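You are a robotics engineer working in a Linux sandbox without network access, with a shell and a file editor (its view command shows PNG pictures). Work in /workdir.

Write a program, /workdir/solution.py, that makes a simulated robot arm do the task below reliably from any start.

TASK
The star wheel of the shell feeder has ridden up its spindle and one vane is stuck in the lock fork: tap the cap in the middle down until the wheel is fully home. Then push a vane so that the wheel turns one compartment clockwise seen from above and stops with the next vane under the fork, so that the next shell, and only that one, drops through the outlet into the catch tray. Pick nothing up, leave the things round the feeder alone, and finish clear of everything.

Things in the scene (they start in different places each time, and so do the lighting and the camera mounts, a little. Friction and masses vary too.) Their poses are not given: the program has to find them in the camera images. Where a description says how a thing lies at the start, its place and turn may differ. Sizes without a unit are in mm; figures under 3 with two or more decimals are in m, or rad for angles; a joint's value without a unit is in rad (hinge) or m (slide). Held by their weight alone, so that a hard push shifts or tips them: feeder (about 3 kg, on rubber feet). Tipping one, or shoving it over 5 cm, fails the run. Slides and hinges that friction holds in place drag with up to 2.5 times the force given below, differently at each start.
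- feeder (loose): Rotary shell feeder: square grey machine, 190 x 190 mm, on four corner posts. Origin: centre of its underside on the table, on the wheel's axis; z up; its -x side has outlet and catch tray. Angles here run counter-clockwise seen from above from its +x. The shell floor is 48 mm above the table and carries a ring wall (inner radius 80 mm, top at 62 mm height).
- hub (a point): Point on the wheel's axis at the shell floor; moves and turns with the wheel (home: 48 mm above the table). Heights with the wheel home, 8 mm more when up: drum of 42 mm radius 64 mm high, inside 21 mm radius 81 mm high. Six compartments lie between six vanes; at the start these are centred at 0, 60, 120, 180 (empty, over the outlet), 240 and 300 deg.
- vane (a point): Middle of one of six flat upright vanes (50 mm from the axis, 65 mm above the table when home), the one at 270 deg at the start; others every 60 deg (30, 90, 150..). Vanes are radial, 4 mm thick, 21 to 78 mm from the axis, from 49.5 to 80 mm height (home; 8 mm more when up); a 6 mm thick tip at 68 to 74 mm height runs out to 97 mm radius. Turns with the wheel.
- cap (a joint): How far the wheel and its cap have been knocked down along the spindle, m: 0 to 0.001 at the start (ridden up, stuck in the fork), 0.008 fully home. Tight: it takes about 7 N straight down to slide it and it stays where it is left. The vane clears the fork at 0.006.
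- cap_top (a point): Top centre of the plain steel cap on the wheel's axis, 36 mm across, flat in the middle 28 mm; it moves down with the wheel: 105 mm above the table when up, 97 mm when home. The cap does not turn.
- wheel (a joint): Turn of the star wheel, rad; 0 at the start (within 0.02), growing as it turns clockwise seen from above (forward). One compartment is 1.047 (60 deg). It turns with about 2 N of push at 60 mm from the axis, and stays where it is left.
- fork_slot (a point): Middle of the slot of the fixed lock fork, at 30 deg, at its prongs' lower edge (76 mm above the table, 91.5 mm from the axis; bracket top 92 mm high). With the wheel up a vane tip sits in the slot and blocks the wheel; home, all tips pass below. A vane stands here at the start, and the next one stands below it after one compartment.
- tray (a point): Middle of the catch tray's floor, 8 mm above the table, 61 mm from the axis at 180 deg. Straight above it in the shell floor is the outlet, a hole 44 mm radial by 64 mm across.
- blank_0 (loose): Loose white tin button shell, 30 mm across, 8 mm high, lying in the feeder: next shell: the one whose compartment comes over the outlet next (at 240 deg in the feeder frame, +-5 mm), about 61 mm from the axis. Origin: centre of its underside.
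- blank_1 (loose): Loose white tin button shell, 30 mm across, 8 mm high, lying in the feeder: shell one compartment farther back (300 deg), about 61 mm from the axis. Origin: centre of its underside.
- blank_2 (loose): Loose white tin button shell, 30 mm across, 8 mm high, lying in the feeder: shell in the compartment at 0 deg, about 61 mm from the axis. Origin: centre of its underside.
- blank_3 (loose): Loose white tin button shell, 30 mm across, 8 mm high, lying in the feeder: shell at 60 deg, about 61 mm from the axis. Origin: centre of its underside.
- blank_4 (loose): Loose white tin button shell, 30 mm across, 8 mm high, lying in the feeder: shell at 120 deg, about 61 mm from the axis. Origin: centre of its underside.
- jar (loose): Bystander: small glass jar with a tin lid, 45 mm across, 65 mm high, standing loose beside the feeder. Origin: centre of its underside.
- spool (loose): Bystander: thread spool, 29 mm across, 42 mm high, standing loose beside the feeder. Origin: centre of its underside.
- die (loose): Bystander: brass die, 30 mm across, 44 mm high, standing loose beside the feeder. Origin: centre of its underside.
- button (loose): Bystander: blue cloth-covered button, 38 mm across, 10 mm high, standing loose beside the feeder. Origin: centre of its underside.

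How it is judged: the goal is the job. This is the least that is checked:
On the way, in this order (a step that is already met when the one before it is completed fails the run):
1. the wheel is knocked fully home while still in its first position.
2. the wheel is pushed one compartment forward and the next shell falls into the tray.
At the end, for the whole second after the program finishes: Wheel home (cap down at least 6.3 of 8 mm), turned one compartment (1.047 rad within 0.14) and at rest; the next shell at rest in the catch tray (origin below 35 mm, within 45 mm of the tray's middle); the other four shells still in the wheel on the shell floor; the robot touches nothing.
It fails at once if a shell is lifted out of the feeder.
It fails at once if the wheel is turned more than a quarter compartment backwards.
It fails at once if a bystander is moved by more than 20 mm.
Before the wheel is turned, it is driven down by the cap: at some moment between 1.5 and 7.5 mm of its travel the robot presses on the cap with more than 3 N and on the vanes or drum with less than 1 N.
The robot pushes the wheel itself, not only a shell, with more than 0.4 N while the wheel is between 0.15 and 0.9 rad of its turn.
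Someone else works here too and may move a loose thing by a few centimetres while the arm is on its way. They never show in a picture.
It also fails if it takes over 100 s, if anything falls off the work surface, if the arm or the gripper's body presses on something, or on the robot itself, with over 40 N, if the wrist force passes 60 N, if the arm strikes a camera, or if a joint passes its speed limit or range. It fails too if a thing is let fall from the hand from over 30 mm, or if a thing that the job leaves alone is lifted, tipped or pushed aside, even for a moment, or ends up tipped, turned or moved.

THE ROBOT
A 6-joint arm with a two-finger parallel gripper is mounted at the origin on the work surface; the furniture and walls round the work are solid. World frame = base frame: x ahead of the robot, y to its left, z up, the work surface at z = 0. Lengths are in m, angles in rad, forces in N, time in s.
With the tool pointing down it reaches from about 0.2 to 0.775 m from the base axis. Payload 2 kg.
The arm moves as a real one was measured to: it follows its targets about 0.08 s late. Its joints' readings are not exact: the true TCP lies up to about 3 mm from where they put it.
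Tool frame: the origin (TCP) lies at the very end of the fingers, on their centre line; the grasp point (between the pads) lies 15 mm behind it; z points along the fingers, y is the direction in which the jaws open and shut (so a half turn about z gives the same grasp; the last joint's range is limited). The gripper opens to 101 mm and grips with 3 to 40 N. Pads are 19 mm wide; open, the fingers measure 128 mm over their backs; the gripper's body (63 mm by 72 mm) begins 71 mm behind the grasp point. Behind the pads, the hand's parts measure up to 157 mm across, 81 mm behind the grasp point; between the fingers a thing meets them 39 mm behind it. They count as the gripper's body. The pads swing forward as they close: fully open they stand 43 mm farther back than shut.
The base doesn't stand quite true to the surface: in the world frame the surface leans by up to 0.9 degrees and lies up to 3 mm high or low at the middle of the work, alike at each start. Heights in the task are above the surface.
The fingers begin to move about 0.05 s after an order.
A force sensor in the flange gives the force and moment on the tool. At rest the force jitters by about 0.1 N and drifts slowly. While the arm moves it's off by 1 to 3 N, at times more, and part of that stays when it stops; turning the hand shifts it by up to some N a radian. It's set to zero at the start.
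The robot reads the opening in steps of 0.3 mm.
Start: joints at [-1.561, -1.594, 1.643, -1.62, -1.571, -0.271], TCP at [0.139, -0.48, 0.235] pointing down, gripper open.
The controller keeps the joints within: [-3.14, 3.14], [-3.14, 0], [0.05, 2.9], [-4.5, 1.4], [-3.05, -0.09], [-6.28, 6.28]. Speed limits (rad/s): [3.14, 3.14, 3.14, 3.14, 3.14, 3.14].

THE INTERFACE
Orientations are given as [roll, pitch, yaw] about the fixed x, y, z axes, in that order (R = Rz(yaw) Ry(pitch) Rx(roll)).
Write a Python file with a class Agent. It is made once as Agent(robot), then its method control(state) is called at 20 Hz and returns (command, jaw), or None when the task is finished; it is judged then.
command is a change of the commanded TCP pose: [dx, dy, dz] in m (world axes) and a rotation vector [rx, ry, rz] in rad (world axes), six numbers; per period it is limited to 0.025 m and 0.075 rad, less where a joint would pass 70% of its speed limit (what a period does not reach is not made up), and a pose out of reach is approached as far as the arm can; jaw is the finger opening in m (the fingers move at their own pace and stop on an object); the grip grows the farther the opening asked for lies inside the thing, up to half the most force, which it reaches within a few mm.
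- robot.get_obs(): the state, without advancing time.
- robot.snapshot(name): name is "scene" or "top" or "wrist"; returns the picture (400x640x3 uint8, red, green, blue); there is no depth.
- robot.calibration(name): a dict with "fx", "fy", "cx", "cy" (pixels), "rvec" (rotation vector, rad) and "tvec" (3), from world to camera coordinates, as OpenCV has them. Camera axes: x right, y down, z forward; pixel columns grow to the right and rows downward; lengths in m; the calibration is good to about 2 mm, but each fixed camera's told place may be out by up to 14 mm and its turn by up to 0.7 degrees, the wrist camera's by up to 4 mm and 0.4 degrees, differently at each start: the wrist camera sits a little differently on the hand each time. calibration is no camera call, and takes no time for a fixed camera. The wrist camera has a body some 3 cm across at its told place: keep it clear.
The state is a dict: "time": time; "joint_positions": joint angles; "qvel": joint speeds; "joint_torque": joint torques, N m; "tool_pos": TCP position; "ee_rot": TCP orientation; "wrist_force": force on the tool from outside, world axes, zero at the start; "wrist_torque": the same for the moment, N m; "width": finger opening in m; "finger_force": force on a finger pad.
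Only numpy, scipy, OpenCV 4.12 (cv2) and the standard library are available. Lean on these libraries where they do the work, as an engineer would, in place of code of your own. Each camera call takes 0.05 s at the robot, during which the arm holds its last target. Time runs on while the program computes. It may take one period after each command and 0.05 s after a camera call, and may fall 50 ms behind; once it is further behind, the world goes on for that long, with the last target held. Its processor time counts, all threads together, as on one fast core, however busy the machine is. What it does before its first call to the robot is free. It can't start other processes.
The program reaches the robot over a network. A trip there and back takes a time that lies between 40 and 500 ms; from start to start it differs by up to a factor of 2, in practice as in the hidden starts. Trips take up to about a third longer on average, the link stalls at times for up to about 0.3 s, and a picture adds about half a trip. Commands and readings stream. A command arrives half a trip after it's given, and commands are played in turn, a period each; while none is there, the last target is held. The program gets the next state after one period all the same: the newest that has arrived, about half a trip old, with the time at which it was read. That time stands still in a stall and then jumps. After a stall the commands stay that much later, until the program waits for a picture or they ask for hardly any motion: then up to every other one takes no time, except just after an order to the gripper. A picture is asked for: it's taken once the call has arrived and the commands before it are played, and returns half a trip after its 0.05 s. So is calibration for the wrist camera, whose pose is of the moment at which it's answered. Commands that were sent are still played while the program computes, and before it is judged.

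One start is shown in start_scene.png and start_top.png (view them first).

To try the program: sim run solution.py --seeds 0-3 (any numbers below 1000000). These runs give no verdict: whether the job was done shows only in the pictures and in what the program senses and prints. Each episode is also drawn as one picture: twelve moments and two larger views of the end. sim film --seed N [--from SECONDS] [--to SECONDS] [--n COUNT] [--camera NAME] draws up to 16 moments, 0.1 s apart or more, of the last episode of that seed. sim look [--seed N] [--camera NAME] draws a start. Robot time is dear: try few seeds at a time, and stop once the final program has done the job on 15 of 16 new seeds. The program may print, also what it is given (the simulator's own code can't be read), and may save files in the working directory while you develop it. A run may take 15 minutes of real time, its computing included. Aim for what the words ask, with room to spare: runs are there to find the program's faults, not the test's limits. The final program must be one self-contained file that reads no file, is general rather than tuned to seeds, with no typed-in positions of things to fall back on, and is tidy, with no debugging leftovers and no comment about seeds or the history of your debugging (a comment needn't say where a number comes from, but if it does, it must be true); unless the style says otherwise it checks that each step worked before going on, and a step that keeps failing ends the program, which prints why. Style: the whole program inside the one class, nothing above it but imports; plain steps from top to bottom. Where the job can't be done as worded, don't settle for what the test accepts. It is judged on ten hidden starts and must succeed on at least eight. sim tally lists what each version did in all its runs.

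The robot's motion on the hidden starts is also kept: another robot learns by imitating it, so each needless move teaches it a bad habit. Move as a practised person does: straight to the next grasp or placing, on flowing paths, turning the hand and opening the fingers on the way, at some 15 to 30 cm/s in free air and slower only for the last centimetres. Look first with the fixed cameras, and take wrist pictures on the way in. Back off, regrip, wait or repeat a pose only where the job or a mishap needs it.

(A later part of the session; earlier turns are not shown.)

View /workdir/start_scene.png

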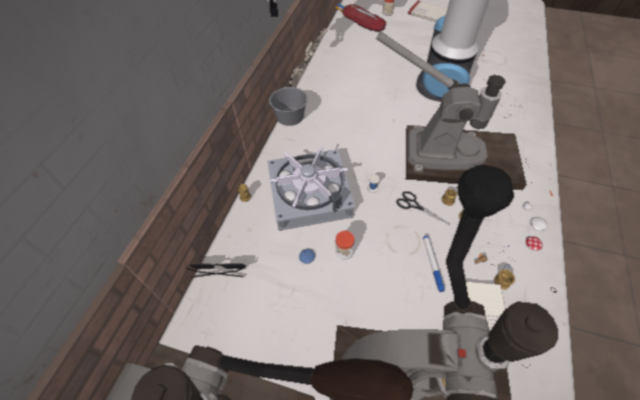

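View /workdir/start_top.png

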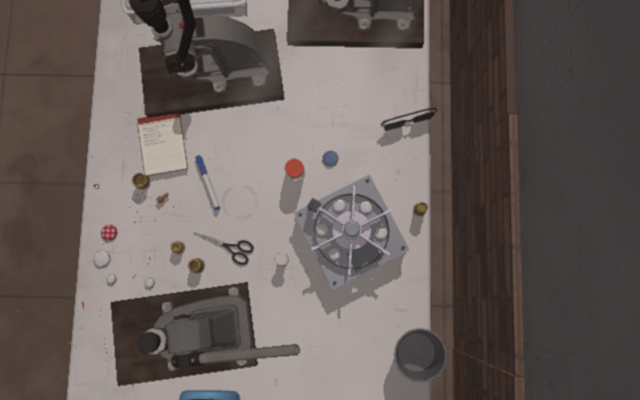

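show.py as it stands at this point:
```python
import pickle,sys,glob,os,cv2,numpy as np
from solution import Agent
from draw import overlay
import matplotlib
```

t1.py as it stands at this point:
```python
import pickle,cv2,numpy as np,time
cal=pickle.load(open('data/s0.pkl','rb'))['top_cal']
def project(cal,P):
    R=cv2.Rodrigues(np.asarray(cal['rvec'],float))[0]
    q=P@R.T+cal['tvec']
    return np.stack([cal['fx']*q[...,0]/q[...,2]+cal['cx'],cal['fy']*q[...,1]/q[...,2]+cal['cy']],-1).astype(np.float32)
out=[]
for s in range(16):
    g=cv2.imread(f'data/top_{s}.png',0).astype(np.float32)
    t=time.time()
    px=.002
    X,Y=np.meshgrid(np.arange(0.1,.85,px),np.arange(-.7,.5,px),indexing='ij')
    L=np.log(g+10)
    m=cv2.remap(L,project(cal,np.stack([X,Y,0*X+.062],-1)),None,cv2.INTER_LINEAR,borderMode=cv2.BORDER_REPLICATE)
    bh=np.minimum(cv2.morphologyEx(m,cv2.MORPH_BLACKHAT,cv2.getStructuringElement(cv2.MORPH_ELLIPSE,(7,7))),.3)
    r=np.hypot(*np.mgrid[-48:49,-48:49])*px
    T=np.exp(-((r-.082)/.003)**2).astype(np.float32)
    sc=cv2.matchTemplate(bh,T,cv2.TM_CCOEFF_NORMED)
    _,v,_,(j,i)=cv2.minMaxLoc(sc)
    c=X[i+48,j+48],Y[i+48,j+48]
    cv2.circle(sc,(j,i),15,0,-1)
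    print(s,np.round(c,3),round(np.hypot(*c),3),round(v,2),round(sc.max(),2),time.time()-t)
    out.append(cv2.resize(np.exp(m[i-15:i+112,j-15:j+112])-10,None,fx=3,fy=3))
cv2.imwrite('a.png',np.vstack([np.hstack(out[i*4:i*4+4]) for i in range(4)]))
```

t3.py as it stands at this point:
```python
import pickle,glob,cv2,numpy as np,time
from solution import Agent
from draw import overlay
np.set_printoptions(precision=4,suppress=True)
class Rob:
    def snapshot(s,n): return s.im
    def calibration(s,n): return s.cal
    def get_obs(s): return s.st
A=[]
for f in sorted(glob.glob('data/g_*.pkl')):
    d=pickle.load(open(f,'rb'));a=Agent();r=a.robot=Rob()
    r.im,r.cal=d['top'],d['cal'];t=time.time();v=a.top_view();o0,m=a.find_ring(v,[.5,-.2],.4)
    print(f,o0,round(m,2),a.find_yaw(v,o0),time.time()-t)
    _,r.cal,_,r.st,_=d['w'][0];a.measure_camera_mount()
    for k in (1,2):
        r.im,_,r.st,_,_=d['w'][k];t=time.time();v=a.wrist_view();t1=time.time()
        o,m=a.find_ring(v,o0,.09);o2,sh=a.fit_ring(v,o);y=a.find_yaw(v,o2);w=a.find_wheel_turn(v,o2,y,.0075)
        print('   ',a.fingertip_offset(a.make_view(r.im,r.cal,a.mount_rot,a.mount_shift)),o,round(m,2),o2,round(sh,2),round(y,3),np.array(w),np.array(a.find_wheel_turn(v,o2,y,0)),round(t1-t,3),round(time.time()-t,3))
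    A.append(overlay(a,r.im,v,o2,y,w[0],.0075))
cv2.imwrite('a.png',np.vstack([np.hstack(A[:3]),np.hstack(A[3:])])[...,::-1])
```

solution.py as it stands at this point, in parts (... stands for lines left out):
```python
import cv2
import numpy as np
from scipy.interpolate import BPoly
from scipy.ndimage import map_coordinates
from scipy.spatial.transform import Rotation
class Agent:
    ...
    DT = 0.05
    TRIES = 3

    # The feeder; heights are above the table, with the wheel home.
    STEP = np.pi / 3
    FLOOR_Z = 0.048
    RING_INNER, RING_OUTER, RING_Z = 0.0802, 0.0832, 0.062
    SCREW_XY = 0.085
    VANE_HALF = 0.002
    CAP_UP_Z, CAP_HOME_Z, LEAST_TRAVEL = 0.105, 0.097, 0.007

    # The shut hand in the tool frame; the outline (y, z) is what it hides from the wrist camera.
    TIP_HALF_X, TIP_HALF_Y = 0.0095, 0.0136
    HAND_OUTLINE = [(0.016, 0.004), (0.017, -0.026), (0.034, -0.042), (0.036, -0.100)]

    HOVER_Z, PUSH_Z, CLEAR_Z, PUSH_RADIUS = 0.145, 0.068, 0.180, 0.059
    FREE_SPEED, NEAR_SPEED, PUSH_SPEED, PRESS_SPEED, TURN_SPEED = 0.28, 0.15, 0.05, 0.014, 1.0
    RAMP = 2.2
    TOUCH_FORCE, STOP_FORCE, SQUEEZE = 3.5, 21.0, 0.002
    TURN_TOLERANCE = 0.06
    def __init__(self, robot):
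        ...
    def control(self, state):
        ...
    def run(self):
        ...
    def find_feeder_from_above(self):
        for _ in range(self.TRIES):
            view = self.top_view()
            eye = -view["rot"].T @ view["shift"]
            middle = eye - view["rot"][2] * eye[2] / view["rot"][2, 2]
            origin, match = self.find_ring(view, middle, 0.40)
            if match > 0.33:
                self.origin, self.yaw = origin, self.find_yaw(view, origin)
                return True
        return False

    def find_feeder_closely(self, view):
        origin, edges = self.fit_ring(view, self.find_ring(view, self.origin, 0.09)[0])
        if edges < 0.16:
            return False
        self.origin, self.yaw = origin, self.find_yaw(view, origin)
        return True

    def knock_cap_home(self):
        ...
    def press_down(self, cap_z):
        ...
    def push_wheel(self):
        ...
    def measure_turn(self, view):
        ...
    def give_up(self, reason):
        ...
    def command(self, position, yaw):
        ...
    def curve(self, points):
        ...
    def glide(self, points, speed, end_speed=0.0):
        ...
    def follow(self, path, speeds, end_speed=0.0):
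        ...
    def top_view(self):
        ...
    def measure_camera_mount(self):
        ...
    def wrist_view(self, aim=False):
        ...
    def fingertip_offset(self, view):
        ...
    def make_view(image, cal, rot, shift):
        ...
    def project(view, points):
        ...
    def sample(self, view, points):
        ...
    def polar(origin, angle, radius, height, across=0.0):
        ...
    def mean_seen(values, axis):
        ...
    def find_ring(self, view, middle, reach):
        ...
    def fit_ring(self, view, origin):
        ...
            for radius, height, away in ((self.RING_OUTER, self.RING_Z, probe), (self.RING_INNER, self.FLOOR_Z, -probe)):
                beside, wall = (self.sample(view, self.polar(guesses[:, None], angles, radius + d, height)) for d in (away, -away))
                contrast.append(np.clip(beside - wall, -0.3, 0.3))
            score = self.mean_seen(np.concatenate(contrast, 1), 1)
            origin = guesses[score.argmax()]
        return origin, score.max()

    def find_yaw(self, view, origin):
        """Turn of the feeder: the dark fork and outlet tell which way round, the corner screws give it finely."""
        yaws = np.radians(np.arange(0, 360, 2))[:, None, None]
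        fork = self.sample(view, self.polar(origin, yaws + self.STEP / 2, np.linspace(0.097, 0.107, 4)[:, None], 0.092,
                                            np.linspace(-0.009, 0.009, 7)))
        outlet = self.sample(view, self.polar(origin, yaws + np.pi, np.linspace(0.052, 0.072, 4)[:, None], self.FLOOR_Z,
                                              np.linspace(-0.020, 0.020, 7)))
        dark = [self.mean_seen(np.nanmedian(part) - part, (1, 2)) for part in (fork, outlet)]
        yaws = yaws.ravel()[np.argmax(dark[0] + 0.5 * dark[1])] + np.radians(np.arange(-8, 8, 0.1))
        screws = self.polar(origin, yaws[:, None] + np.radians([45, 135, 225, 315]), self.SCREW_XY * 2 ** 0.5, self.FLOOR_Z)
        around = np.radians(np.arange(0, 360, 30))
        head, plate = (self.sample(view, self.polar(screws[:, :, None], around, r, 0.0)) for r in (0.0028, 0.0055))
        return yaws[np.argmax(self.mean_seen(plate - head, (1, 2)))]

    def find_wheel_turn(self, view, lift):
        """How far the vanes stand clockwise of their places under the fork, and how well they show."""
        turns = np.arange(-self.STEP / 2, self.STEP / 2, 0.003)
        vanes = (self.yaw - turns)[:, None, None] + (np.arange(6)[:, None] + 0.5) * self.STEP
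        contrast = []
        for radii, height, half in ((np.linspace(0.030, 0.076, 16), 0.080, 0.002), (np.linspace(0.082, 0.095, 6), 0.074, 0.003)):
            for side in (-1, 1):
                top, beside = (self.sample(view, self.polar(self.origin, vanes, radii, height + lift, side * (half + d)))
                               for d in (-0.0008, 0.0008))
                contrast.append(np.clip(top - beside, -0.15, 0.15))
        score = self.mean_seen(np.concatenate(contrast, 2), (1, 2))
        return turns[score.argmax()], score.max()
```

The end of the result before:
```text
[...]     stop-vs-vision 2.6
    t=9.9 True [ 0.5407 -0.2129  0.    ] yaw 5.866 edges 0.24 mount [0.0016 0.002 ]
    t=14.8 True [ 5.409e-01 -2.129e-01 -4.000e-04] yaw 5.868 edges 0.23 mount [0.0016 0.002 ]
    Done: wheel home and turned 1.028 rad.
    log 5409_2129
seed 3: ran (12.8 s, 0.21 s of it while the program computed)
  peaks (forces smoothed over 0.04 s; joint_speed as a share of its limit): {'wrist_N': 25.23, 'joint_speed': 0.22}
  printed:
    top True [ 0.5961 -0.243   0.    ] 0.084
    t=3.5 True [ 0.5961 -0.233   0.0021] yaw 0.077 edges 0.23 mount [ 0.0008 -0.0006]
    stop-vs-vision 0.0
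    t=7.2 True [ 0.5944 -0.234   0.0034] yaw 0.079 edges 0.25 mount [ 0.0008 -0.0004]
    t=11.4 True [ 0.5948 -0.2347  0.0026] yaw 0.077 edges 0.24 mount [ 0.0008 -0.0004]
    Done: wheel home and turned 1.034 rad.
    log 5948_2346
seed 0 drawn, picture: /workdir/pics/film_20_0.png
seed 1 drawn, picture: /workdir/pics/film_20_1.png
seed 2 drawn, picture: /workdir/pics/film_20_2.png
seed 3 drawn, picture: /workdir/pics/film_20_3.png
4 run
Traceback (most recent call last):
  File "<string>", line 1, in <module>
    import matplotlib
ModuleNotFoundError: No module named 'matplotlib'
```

```bash
cd /workdir; cat > show.py <<'E'
import pickle,sys,glob,os,cv2,numpy as np
rows=[]
for n in sys.argv[1:]:
    d=pickle.load(open(f'data/r_{n}.pkl','rb'));V=d['V']
    rows.append(np.hstack([V[i][0] for i in (0,-2,-1)]))
cv2.imwrite('a.png',np.vstack(rows)[...,::-1])
E
python3 show.py 4611_2856 5492_2582 5409_2129 5948_2346
cat > tr.py <<'E'
import pickle,sys,numpy as np
d=pickle.load(open(f'data/r_{sys.argv[1]}.pkl','rb'));o=d['origin'];L=d['L']
for i in range(1,len(L),2):
    p,st=L[i];print('%.2f'%st['time'],((p-o)*1e3).round(1),'v%.0f'%(np.linalg.norm(p-L[i-1][0])*2e4),((st['tool_pos']-o)*1e3).round(1),st['wrist_force'].round(1))
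E
python3 tr.py 5492_2582
```

View /workdir/a.png

View /workdir/pics/film_20_1.png

```text
0.78 [-409.  -221.1  233.6] v23 [-410.7 -222.1  233.6] [-0.1  0.  -0.2]
0.88 [-404.3 -218.3  233.5] v68 [-410.7 -222.1  233.6] [-0.   0.1 -0.2]
0.98 [-394.2 -212.2  233.4] v135 [-410.7 -222.1  233.6] [-0.1  0.1 -0.1]
1.07 [-377.  -201.8  232.9] v225 [-410.7 -222.1  233.6] [0.1 0.2 0. ]
1.18 [-353.6 -187.7  231.7] v276 [-410.2 -221.9  233.6] [-0.4  0.3  0.2]
1.28 [-330.  -173.5  229.9] v276 [-408.2 -220.7  233.5] [-0.5  0.1  0.3]
1.38 [-306.5 -159.3  227.5] v276 [-402.6 -217.3  233.5] [-0.3  0.1  0.5]
1.48 [-283.  -145.1  224.4] v276 [-392.5 -211.2  233.3] [-0.4  0.2  0.5]
1.58 [-259.5 -131.   220.7] v276 [-372.8 -199.4  232.6] [-1.1  0.7 -1. ]
1.68 [-236.2 -116.9  216.4] v276 [-349.9 -185.7  231.4] [ 0.2  0.7 -0.1]
1.77 [-212.9 -102.9  211.6] v276 [-329.8 -173.6  229.9] [-1.3  0.4 -0.2]
1.88 [-189.7  -88.9  206.1] v276 [-306.4 -159.5  227.4] [0.1 0.8 1.4]
1.98 [-166.7  -75.   200.1] v276 [-282.9 -145.3  224.4] [-0.3  0.5  0.4]
2.08 [-143.7  -61.1  193.5] v276 [-259.5 -131.2  220.7] [ 0.6  0.3 -0.2]
2.17 [-120.9  -47.3  186.3] v276 [-236.2 -117.1  216.4] [ 1.2  1.4 -0.3]
2.27 [-98.2 -33.6 178.6] v276 [-212.9 -103.1  211.6] [0.9 0.4 1. ]
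2.38 [-75.6 -20.  170.4] v276 [-189.7  -89.1  206.1] [-0.1  0.7  1. ]
2.48 [-53.2  -6.5 161.7] v276 [-166.7  -75.2  200.1] [-0.  -0.  -0.4]
2.58 [-33.2   5.6 153.4] v225 [-141.8  -60.2  192.9] [ 0.2  1.  -0. ]
2.68 [-20.6  13.1 148. ] v135 [-119.   -46.4  185.8] [-0.2 -0.8  0.9]
2.77 [-13.9  17.2 145. ] v68 [-100.1  -35.   179.3] [-1.1  0.2  0.9]
2.88 [-11.3  18.8 143.9] v23 [-73.7 -19.1 169.8] [-1.1  0.5  0.4]
2.98 [-10.6  19.  143.5] v4 [-53.3  -6.7 161.8] [-1.2  0.1 -0.3]
3.73 [ -9.7  17.6 142.3] v27 [-10.7  19.2 143.6] [-0.3  0.2  0.1]
3.83 [ -7.1  13.6 138.7] v73 [-10.6  19.2 143.6] [-0.2  0.3  0. ]
3.92 [ -2.7   6.6 130. ] v138 [-10.7  19.2 143.6] [-0.1  0.2  0.2]
4.03 [  0.5   1.6 118.1] v121 [-10.6  19.1 143.6] [-0.6  0.2  0.1]
4.13 [  1.1   0.7 111.3] v54 [-10.4  18.7 143.3] [-0.2  0.5  0. ]
4.22 [  1.1   0.7 109.2] v14 [ -9.3  17.2 142. ] [-0.2  0.4 -0.1]
4.33 [  1.1   0.7 107.8] v14 [ -6.5  12.8 137.9] [-0.6  0.8  0.7]
4.43 [  1.1   0.7 106.4] v14 [ -1.9   5.6 128. ] [ 0.4 -0.4  0.7]
4.53 [  1.1   0.7 105. ] v14 [  0.4   1.7 116.9] [ 0.5  0.1 -0.3]
4.63 [  1.1   0.7 103.6] v14 [  0.9   0.8 110.9] [ 0.7  0.2 -0. ]
4.73 [  1.1   0.7 102.2] v14 [  1.    0.7 108.8] [0.1 0.3 0.4]
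4.83 [  1.1   0.7 100.8] v14 [  1.1   0.7 107.6] [0.3 0.7 0.5]
4.92 [ 1.1  0.7 99.4] v14 [  1.1   0.7 106.3] [-0.1  0.1  0.3]
5.03 [ 1.1  0.7 98. ] v14 [  1.2   0.6 105.1] [-2.9  2.1 10.9]
5.12 [ 1.1  0.7 96.9] v7 [  1.3   0.6 104.2] [-3.1  2.4 11.3]
5.21 [ 1.1  0.7 96.7] v2 [  1.3   0.6 103.1] [-3.   2.6 11. ]
5.33 [ 1.1  0.7 96.6] v0 [  1.3   0.6 101.4] [-3.5  2.6 11. ]
5.43 [ 1.1  0.7 96.6] v0 [ 1.3  0.6 99.9] [-3.1  2.  10.3]
5.52 [ 1.1  0.7 96.6] v0 [ 1.3  0.6 98.7] [-3.1  2.1 10.7]
5.62 [ 1.1  0.7 96.1] v5 [ 1.3  0.5 97.8] [-4.7  3.3 15.1]
5.72 [ 1.1  0.7 95.9] v1 [ 1.3  0.5 97.8] [-5.6  3.7 16.7]
5.83 [ 1.1  0.7 95.8] v0 [ 1.3  0.5 97.8] [-5.7  3.7 16.9]
5.92 [ 1.1  0.7 95.8] v0 [ 1.3  0.5 97.8] [-5.7  3.4 16.8]
6.03 [ 1.1  0.7 95.8] v1 [ 1.4  0.5 97.7] [-6.4  4.  19.3]
6.13 [ 1.1  0.7 96.4] v10 [ 1.4  0.5 97.6] [-7.4  5.4 23.2]
6.22 [ 1.1  0.7 99.6] v41 [ 1.4  0.5 97.6] [-8.   5.7 24.3]
6.33 [  1.1   0.7 106. ] v64 [ 1.4  0.5 97.6] [-8.5  6.  24.5]
6.43 [  1.1   0.7 109.1] v23 [ 1.4  0.5 97.6] [-8.2  6.  24.8]
6.53 [  1.1   0.7 109.8] v3 [ 1.4  0.5 97.6] [-8.2  5.6 23.3]
7.30 [-1.000e-01  4.000e-01  1.098e+02] v18 [  1.1   0.7 109.8] [ 0.3  0.  -0.5]
7.42 [ -4.6  -0.8 109.8] v57 [  1.1   0.7 109.8] [ 0.2 -0.  -0.4]
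7.53 [-14.6  -3.3 109.7] v120 [  1.1   0.7 109.8] [ 0.3  0.2 -0.5]
7.62 [-27.8  -6.8 109.3] v135 [  1.1   0.7 109.8] [ 0.2  0.3 -0.3]
7.72 [-40.2  -9.9 107.7] v126 [  0.8   0.6 109.8] [0.7 0.2 0.2]
7.81 [-50.6 -12.5 103.2] v114 [ -0.8   0.2 109.7] [0.7 0.4 0.3]
7.92 [-56.6 -13.5  95.1] v99 [ -7.   -1.4 109.7] [ 0.8 -0.1  0.3]
8.03 [-58.8 -13.2  86.5] v86 [-17.2  -4.  109.6] [0.3 1.4 0.3]
8.12 [-59.8 -12.2  78.8] v76 [-29.8  -7.3 109. ] [1.1 0.3 0.1]
8.22 [-60.3 -10.3  72.3] v65 [-41.8 -10.4 107. ] [-0.2  0.6  0.2]
8.32 [-61.   -6.6  68.7] v50 [-50.8 -12.6 102.5] [-0.6 -0.2  0.5]
8.42 [-61.4  -1.7  68.7] v49 [-56.5 -13.5  94.5] [-0.1  0.2  0.9]
8.53 [-61.4   3.3  68.7] v49 [-59.  -13.1  85.2] [-0.2  0.3 -0.2]
8.62 [-61.    8.2  68.7] v49 [-59.8 -11.8  77.7] [0.3 0.5 0.4]
8.72 [-60.2  13.   68.7] v49 [-60.5  -9.7  71.5] [ 0.3 -0.1 -0.6]
8.80 [-59.   17.8  68.7] v49 [-61.1  -6.8  69. ] [-0.  -0.3 -0.4]
8.90 [-57.5  22.5  68.7] v49 [-61.4  -2.1  68.6] [-0.3 -0.5 -0.2]
9.03 [-55.5  27.   68.7] v49 [-61.2   3.5  68.9] [ 1.9 -5.2 -1.2]
9.12 [-53.2  31.4  68.7] v49 [-60.7   7.9  69. ] [ 1.2 -5.   0.2]
9.21 [-50.5  35.5  68.7] v49 [-60.   12.4  69. ] [ 1.1 -4.5  0.7]
9.32 [-47.6  39.5  68.7] v49 [-58.8  17.5  68.9] [ 0.6 -4.3 -0.1]
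9.43 [-44.3  43.2  68.7] v49 [-57.   22.6  68.9] [ 0.  -4.7 -0.3]
9.53 [-40.7  46.6  68.7] v49 [-55.2  26.8  68.9] [-0.5 -4.5 -0. ]
9.62 [-36.9  49.7  68.7] v49 [-53.2  30.7  68.9] [-0.7 -4.3  0.6]
9.72 [-32.8  52.4  68.7] v49 [-50.6  34.9  68.9] [-0.8 -4.3  0.4]
9.82 [-30.6  53.8  68.7] v18 [-47.6  38.8  68.8] [-0.8 -4.3  0.6]
9.92 [-30.4  53.9  69. ] v7 [-44.4  42.5  68.8] [-1.8 -4.  -0.1]
10.01 [-31.3  53.7  71.3] v33 [-41.2  45.7  68.8] [-1.4 -3.8  0.2]
10.12 [-33.1  53.   77.9] v83 [-37.   49.1  68.8] [-1.9 -3.8  0.3]
10.22 [-34.8  51.2  91.2] v155 [-32.9  52.   68.7] [-1.7 -3.4 -0.1]
10.32 [-34.8  45.7 112.9] v249 [-30.9  53.3  68.7] [-1.7 -3.2  0.5]
10.42 [-32.1  34.5 137.8] v275 [-30.8  53.6  69. ] [-1.4 -1.6 -1.4]
10.50 [-27.4  19.5 158.8] v249 [-31.4  53.7  70.8] [ 0.7  0.4 -0.5]
10.62 [-23.6   7.4 171.1] v155 [-33.3  53.1  78.2] [ 0.9  0.2 -1.5]
10.72 [-21.2   0.  177.4] v83 [-34.9  51.1  91.6] [-0.4 -0.  -0.7]
10.82 [-20.1  -3.4 180. ] v33 [-34.6  45.3 113. ] [-1.3  2.2 -0.9]
10.92 [-19.8  -4.3 180.7] v7 [-31.6  34.1 137.6] [0.4 1.5 0.6]
```

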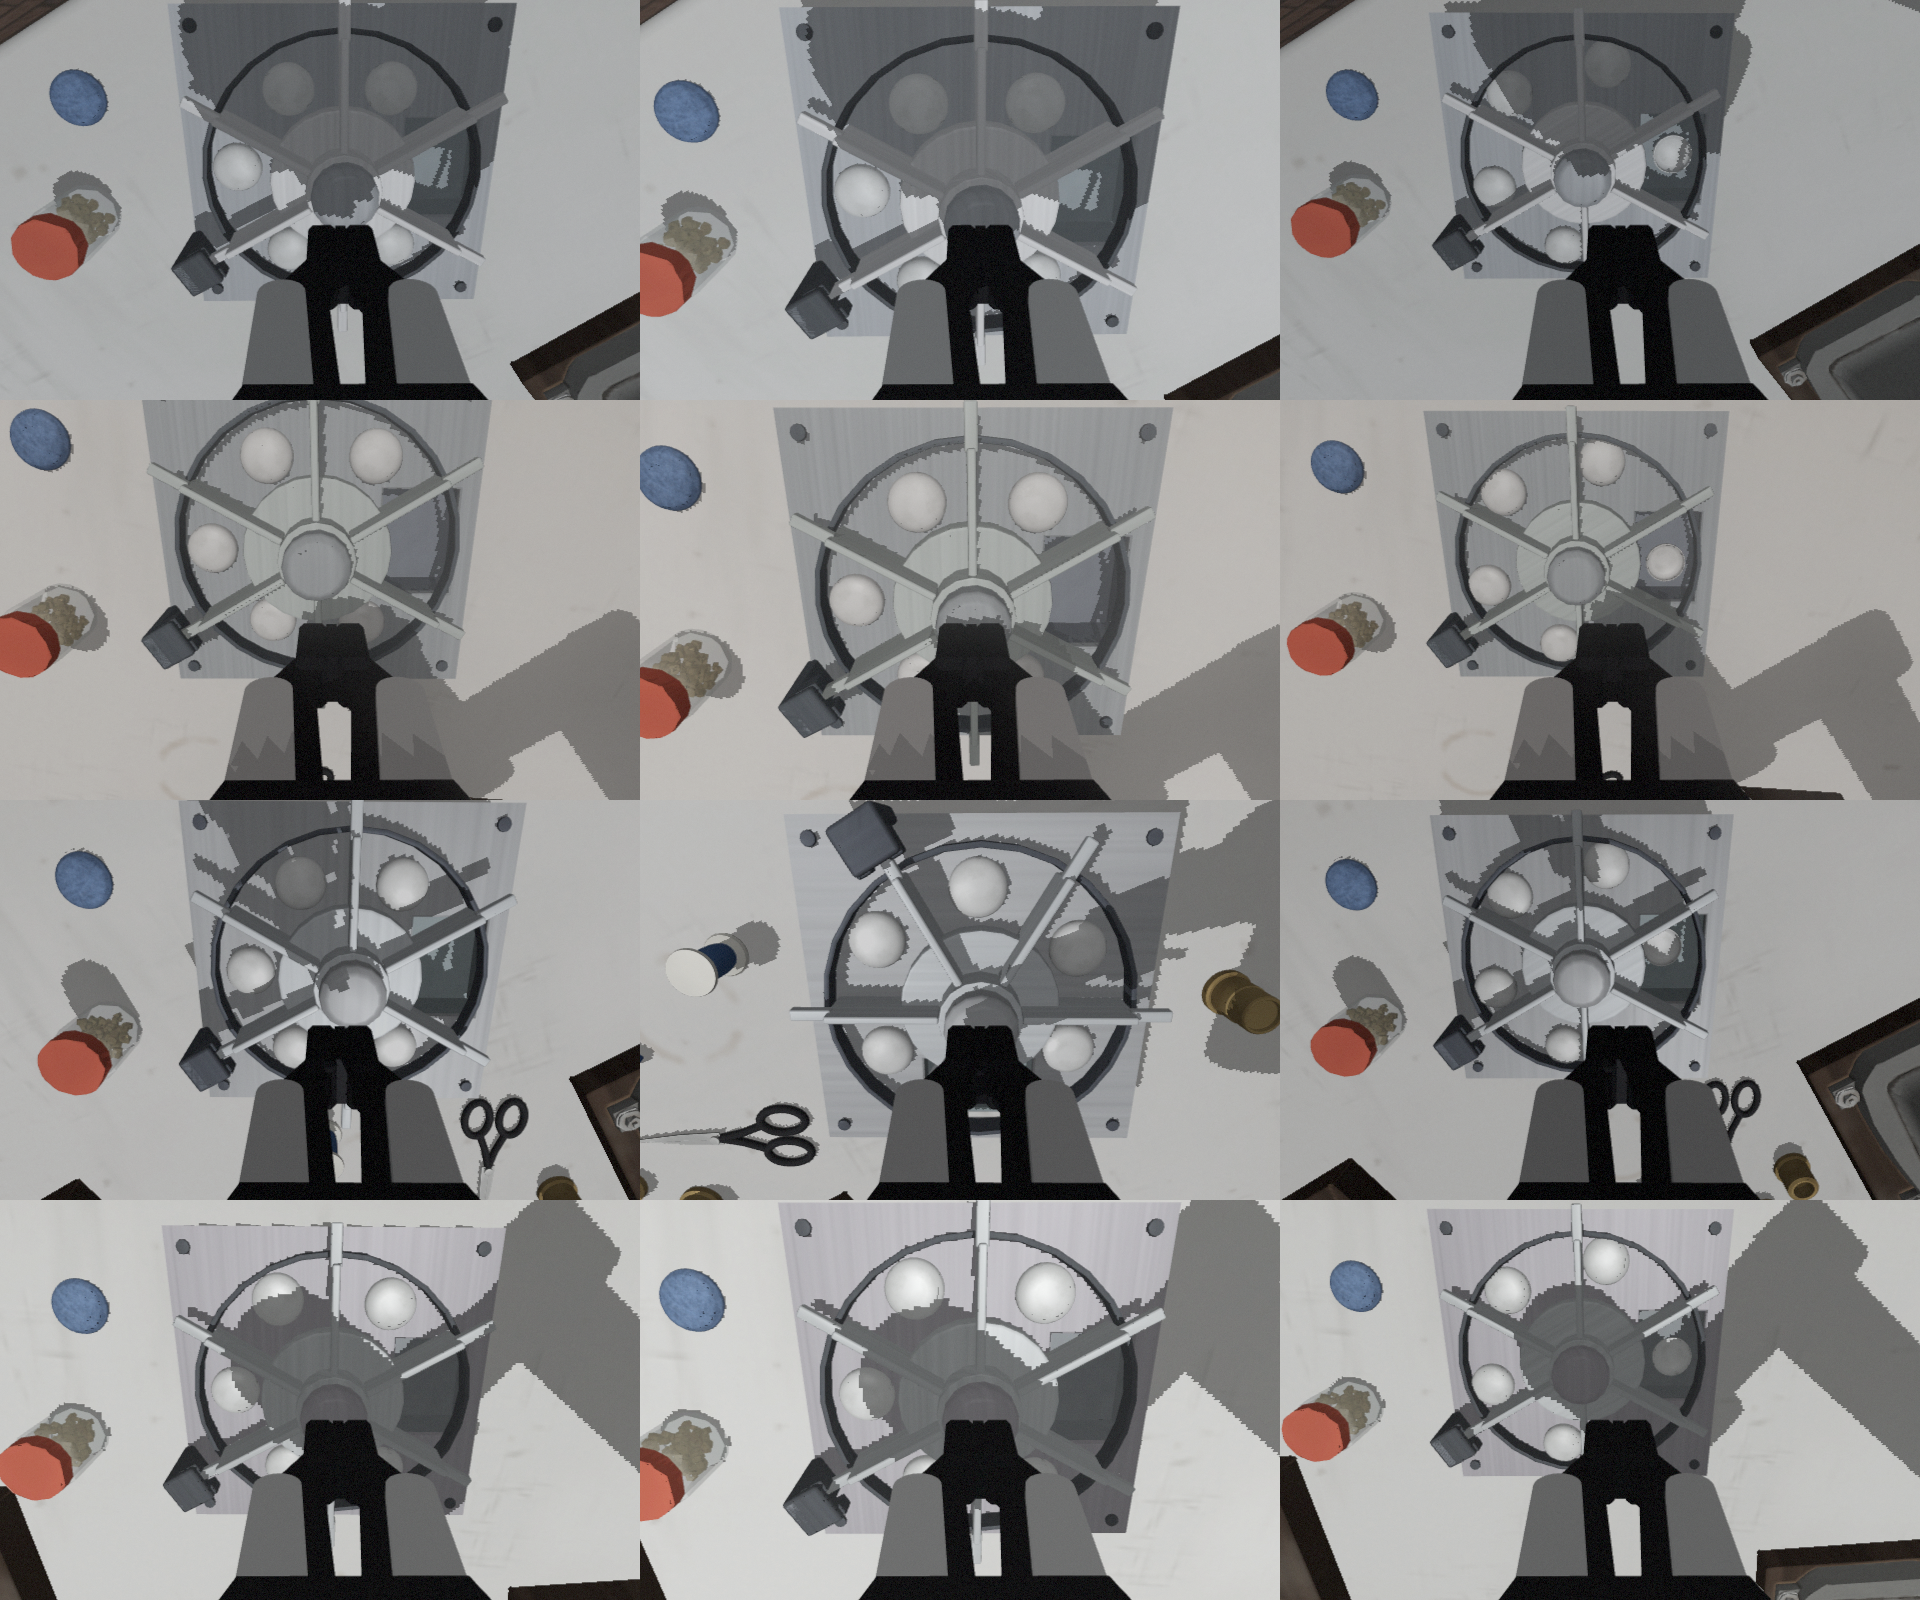

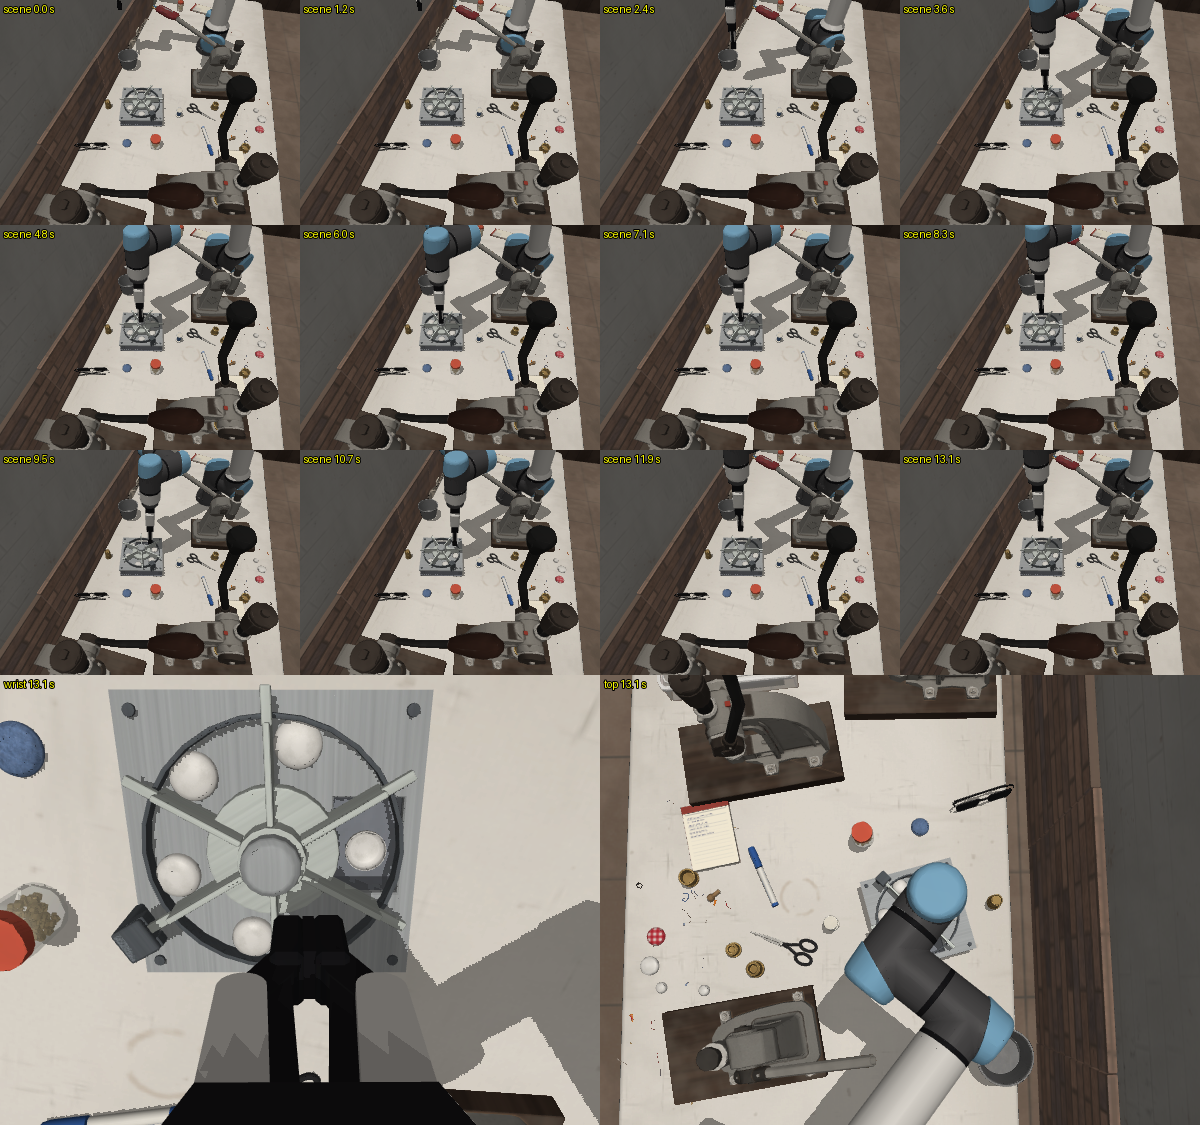

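```bash
cd /workdir; python3 - <<'E'
s=open('solution.py').read()
def rep(a,b):
    global s
    assert s.count(a)==1,a
    s=s.replace(a,b)
a=s.index('    def find_yaw');b=s.index('    def find_wheel_turn')
s=s[:a]+'''    def find_yaw_roughly(self, view, origin):
        """Which way round the feeder stands, from its dark fork, outlet and corner screws."""
        yaws = np.radians(np.arange(0, 360, 1.0))
        fork = self.polar(origin, yaws[:, None, None] + self.STEP / 2, np.linspace(0.097, 0.107, 4)[:, None], 0.092,
                          np.linspace(-0.009, 0.009, 7))
        outlet = self.polar(origin, yaws[:, None, None] + np.pi, np.linspace(0.052, 0.072, 4)[:, None], self.FLOOR_Z,
                            np.linspace(-0.020, 0.020, 7))
        fork, outlet = (self.mean_seen(np.nanmedian(light) - light, (1, 2))
                        for light in (self.sample(view, fork), self.sample(view, outlet)))
        return yaws[np.argmax(fork + 0.7 * outlet + 2 * self.screw_contrast(view, origin, yaws))]

    def find_yaw_finely(self, view, origin, near):
        yaws = near + np.radians(np.arange(-40, 40, 0.15))
        return yaws[np.argmax(self.screw_contrast(view, origin, yaws))]

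    def screw_contrast(self, view, origin, yaws):
        """For each turn of the feeder, how much darker its four screw heads would be than the plate round them."""
        screws = self.polar(origin, yaws[:, None] + np.radians([45, 135, 225, 315]), self.SCREW_XY * 2 ** 0.5, self.FLOOR_Z)
        around = np.radians(np.arange(0, 360, 30))
        head, plate = (self.sample(view, self.polar(screws[:, :, None], around, r, 0.0)) for r in (0.0025, 0.0055))
        return np.nan_to_num(np.clip(plate - head, -0.4, 0.4)).mean((1, 2))

'''+s[b:]+'''
    def shell_shows(self, view, angle, floor_z):
        """How well a shell's round rim shows, 0 to 1, at its best place in the compartment at `angle`."""
        radius, across = np.mgrid[0.046:0.074:0.001, -0.021:0.0211:0.001].reshape(2, -1)
        centres = self.polar(self.origin, self.yaw + angle, radius, floor_z + 0.003, across)
        around = np.radians(np.arange(0, 360, 15))
        inside, rim, outside = (self.sample(view, self.polar(centres[:, None], around, self.SHELL_RADIUS + d, 0.0))
                                for d in (-0.002, 0.0, 0.0015))
        return np.nan_to_num(np.clip((inside - np.minimum(rim, outside)) / 0.08, -1, 1)).mean(1).max()
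'''
rep("self.origin, self.yaw = origin, self.find_yaw(view, origin)\n                return True","self.origin, self.yaw = origin, self.find_yaw_roughly(view, origin)\n                return True")
rep("self.origin, self.yaw = origin, self.find_yaw(view, origin)\n        return True","self.origin, self.yaw = origin, self.find_yaw_finely(view, origin, self.yaw)\n        return True")
rep("    VANE_HALF = 0.002\n","    VANE_HALF = 0.002\n    TRAY_Z, SHELL_RADIUS = 0.008, 0.015\n")
open('solution.py','w').write(s)
E
for s in $(seq 16 63); do p=$(sim look --seed $s --camera top | sed 's/picture: //'); mv $p data/top_$s.png; done
cat > t4.py <<'E'
import pickle,glob,cv2,numpy as np,time
from solution import Agent
np.set_printoptions(precision=3,suppress=True)
class Rob:
    def snapshot(s,n): return s.im
    def calibration(s,n): return s.cal
    def get_obs(s): return s.st
a=Agent(Rob());r=a.robot;r.cal=pickle.load(open('data/s0.pkl','rb'))['top_cal'];T=[]
for s in range(64):
    r.im=cv2.imread(f'data/top_{s}.png')[...,::-1].copy()
    ok=a.find_feeder_from_above();v=a.top_view();m=a.find_ring(v,a.origin,.05)[1]
    print(s,ok,a.origin[:2],'%.2f %.2f'%(m,(a.yaw+np.pi)%(2*np.pi)-np.pi),end=' | ' if s%3<2 else '\n')
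    c=a.project(v,a.origin+[0,0,.06]).astype(int);p=a.project(v,a.polar(a.origin,np.array(a.yaw+np.pi/6),.102,.092)).astype(int)
    im=r.im.copy();cv2.circle(im,tuple(p),2,(255,0,0),-1);T.append(im[c[1]-65:c[1]+65,c[0]-65:c[0]+65])
cv2.imwrite('a.png',cv2.resize(np.vstack([np.hstack(T[i*8:i*8+8]) for i in range(8)]),None,fx=1.5,fy=1.5)[...,::-1])
print()
for f in sorted(glob.glob('data/r_*.pkl')):
    for im,v,o,y in pickle.load(open(f,'rb'))['V'][::2]:
        a.origin=o;a.yaw=a.find_yaw_finely(v,o,y);t=time.time()
        print(f,'%.3f'%(a.yaw-y),np.array([a.shell_shows(v,k*np.pi/3,.048) for k in range(6)]),'tray %.2f'%a.shell_shows(v,np.pi,.008),'%.2f'%(time.time()-t))
for f in sorted(glob.glob('data/g_*.pkl')):
    d=pickle.load(open(f,'rb'))
    r.im,r.cal=d['top'],d['cal'];a.find_feeder_from_above()
    _,r.cal,_,r.st,_=d['w'][0];a.measure_camera_mount()
    for k in (2,1):
        r.im,_,r.st,_,_=d['w'][k];v=a.wrist_view(k==2);a.find_feeder_closely(v)
    print(f,'%.3f'%a.yaw,np.array([a.shell_shows(v,k*np.pi/3,.048) for k in range(6)]),'tray %.2f'%a.shell_shows(v,np.pi,.008))
E
python3 t4.py
```

View /workdir/a.png

```text
0 True [ 0.444 -0.303] 0.69 -0.51 | 1 True [ 0.56  -0.251] 0.52 0.26 | 2 True [ 0.544 -0.221] 0.53 -0.38
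3 True [ 0.596 -0.243] 0.69 0.09 | 4 True [ 0.526 -0.247] 0.67 -0.40 | 5 True [ 0.58  -0.183] 0.60 -0.21
6 True [ 0.552 -0.251] 0.65 -0.16 | 7 True [ 0.552 -0.229] 0.62 0.05 | 8 True [ 0.536 -0.149] 0.64 0.30
9 True [ 0.604 -0.241] 0.57 0.26 | 10 True [ 0.554 -0.203] 0.63 -0.33 | 11 True [ 0.46  -0.267] 0.59 -0.49
12 True [ 0.602 -0.193] 0.56 0.17 | 13 True [ 0.6   -0.189] 0.75 -0.23 | 14 True [ 0.6   -0.191] 0.61 0.37
15 True [ 0.554 -0.257] 0.62 -0.45 | 16 True [ 0.59  -0.235] 0.56 -0.16 | 17 True [ 0.586 -0.267] 0.56 -0.12
18 True [ 0.596 -0.155] 0.58 -0.42 | 19 True [ 0.544 -0.159] 0.68 -0.44 | 20 True [ 0.526 -0.177] 0.43 0.03
21 True [ 0.454 -0.225] 0.52 -0.45 | 22 True [ 0.586 -0.207] 0.60 0.12 | 23 True [ 0.532 -0.205] 0.50 -0.42
24 True [ 0.528 -0.257] 0.63 0.00 | 25 True [ 0.536 -0.269] 0.43 -0.16 | 26 True [ 0.574 -0.245] 0.70 0.21
27 True [ 0.582 -0.209] 0.50 -0.21 | 28 True [ 0.464 -0.215] 0.62 -0.45 | 29 True [ 0.522 -0.223] 0.76 -0.24
30 True [ 0.572 -0.201] 0.54 0.07 | 31 True [ 0.582 -0.263] 0.43 0.28 | 32 True [ 0.52  -0.243] 0.68 -0.19
33 True [ 0.506 -0.247] 0.54 -0.24 | 34 True [ 0.61  -0.163] 0.61 -0.44 | 35 True [ 0.586 -0.221] 0.65 0.44
36 True [ 0.494 -0.247] 0.61 -0.10 | 37 True [ 0.586 -0.207] 0.61 0.17 | 38 True [ 0.582 -0.231] 0.58 0.12
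39 True [ 0.448 -0.275] 0.68 -0.19 | 40 True [ 0.516 -0.255] 0.60 -0.47 | 41 True [ 0.45  -0.241] 0.71 0.31
42 True [ 0.564 -0.207] 0.59 0.16 | 43 True [ 0.57  -0.281] 0.63 0.35 | 44 True [ 0.582 -0.277] 0.58 0.47
45 True [ 0.454 -0.239] 0.54 0.31 | 46 True [ 0.62  -0.241] 0.60 0.12 | 47 True [ 0.588 -0.187] 0.65 -0.38
48 True [ 0.55  -0.221] 0.58 0.21 | 49 True [ 0.564 -0.235] 0.63 0.09 | 50 True [ 0.502 -0.225] 0.52 -0.16
51 True [ 0.59  -0.225] 0.66 -0.31 | 52 True [ 0.562 -0.203] 0.63 -0.51 | 53 True [ 0.566 -0.283] 0.52 0.28
54 True [ 0.562 -0.211] 0.54 0.07 | 55 True [ 0.58  -0.149] 0.50 -0.26 | 56 True [ 0.56  -0.271] 0.57 0.24
57 True [ 0.582 -0.193] 0.68 -0.17 | 58 True [ 0.548 -0.145] 0.65 -0.31 | 59 True [ 0.5   -0.229] 0.68 -0.12
60 True [ 0.544 -0.293] 0.60 0.47 | 61 True [ 0.554 -0.199] 0.61 0.21 | 62 True [ 0.498 -0.201] 0.70 -0.23
63 True [ 0.568 -0.289] 0.55 -0.09 | 
data/r_4611_2856.pkl 0.006 [0.982 0.514 0.507 0.685 1.    1.   ] tray 0.77 0.04
data/r_4611_2856.pkl 0.006 [0.952 0.55  0.379 0.977 0.971 0.981] tray 1.00 0.04
data/r_5409_2129.pkl 0.003 [0.183 0.65  0.614 0.623 0.493 0.529] tray 0.54 0.04
data/r_5409_2129.pkl 0.003 [0.997 0.704 0.436 0.84  0.892 1.   ] tray 0.91 0.04
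data/r_5492_2582.pkl -0.002 [1.    0.628 0.501 0.499 1.    1.   ] tray 0.49 0.04
data/r_5492_2582.pkl 0.006 [1.    0.586 0.327 0.999 0.912 0.962] tray 1.00 0.04
data/r_5948_2346.pkl 0.001 [0.91  0.374 0.224 0.513 0.779 0.991] tray 0.39 0.04
data/r_5948_2346.pkl -0.002 [1.    0.589 0.319 1.    0.828 0.928] tray 1.00 0.04
data/g_474_259.pkl 5.801 [0.997 1.    0.789 0.607 1.    0.877] tray 0.61
data/g_550_157.pkl 0.273 [0.954 0.743 0.553 0.544 0.616 0.868] tray 0.54
data/g_550_259.pkl 6.144 [0.988 0.732 0.608 0.588 0.986 0.894] tray 0.64
data/g_556_213.pkl 5.925 [1.    1.    1.    0.54  0.996 0.914] tray 0.64
data/g_560_237.pkl 5.818 [0.844 0.827 0.758 0.624 1.    0.611] tray 0.65
data/g_622_213.pkl 0.271 [0.952 0.952 0.957 0.708 1.    1.   ] tray 0.63
```

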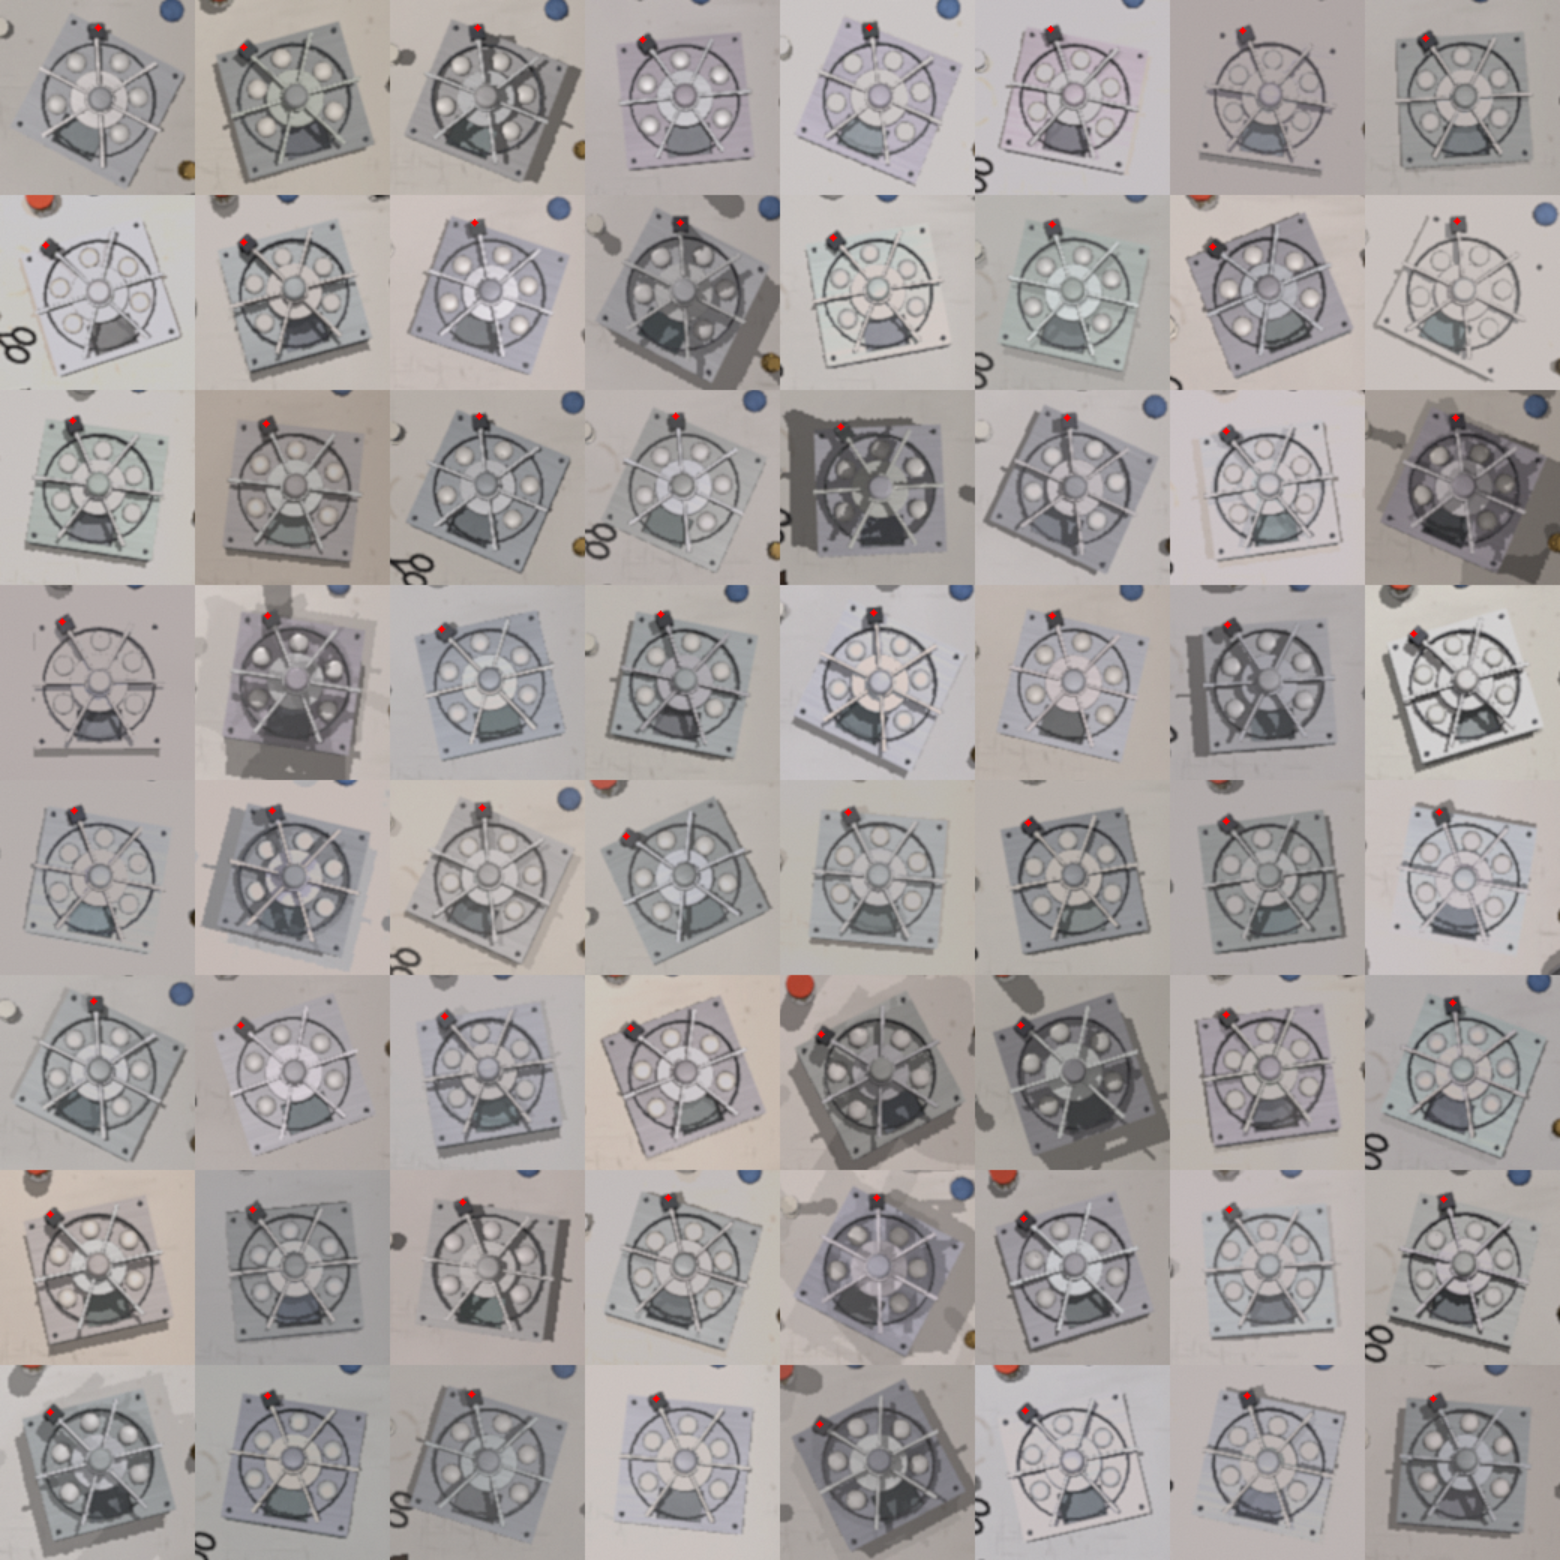

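```bash
cd /workdir; python3 - <<'E'
s=open('solution.py').read()
a=s.index('        inside, rim, outside')
s=s[:a]+'''        radial, tangential = (
            self.sample(view, self.polar(centres[:, None], around, self.SHELL_RADIUS + out, 0.0, along))
            - self.sample(view, self.polar(centres[:, None], around, self.SHELL_RADIUS - out, 0.0, -along))
            for out, along in ((0.0008, 0.0), (0.0, 0.0008)))
        return np.nan_to_num((radial ** 2 - tangential ** 2) / (radial ** 2 + tangential ** 2 + 0.03 ** 2)).mean(1).max()
'''
open('solution.py','w').write(s)
E
python3 t4.py | tail -14
```

```text
data/r_4611_2856.pkl 0.006 [0.764 0.369 0.361 0.399 0.847 0.879] tray 0.41 0.05
data/r_4611_2856.pkl 0.006 [0.877 0.498 0.269 0.63  0.791 0.701] tray 0.69 0.06
data/r_5409_2129.pkl 0.003 [0.049 0.374 0.319 0.415 0.461 0.366] tray 0.41 0.05
data/r_5409_2129.pkl 0.003 [0.76  0.511 0.277 0.5   0.693 0.706] tray 0.74 0.05
data/r_5492_2582.pkl -0.002 [0.843 0.472 0.402 0.454 0.733 0.761] tray 0.32 0.05
data/r_5492_2582.pkl 0.006 [0.846 0.4   0.286 0.67  0.726 0.787] tray 0.81 0.05
data/r_5948_2346.pkl 0.001 [0.691 0.231 0.141 0.362 0.769 0.739] tray 0.33 0.05
data/r_5948_2346.pkl -0.002 [0.92  0.439 0.233 0.638 0.763 0.748] tray 0.86 0.06
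data/g_474_259.pkl 5.801 [0.737 0.831 0.553 0.452 0.762 0.772] tray 0.34
data/g_550_157.pkl 0.273 [0.82  0.724 0.558 0.394 0.825 0.778] tray 0.44
data/g_550_259.pkl 6.144 [0.824 0.631 0.482 0.445 0.821 0.808] tray 0.33
data/g_556_213.pkl 5.925 [0.771 0.717 0.838 0.393 0.819 0.742] tray 0.35
data/g_560_237.pkl 5.818 [0.826 0.798 0.786 0.434 0.884 0.817] tray 0.46
data/g_622_213.pkl 0.271 [0.814 0.785 0.699 0.557 0.829 0.81 ] tray 0.35
```

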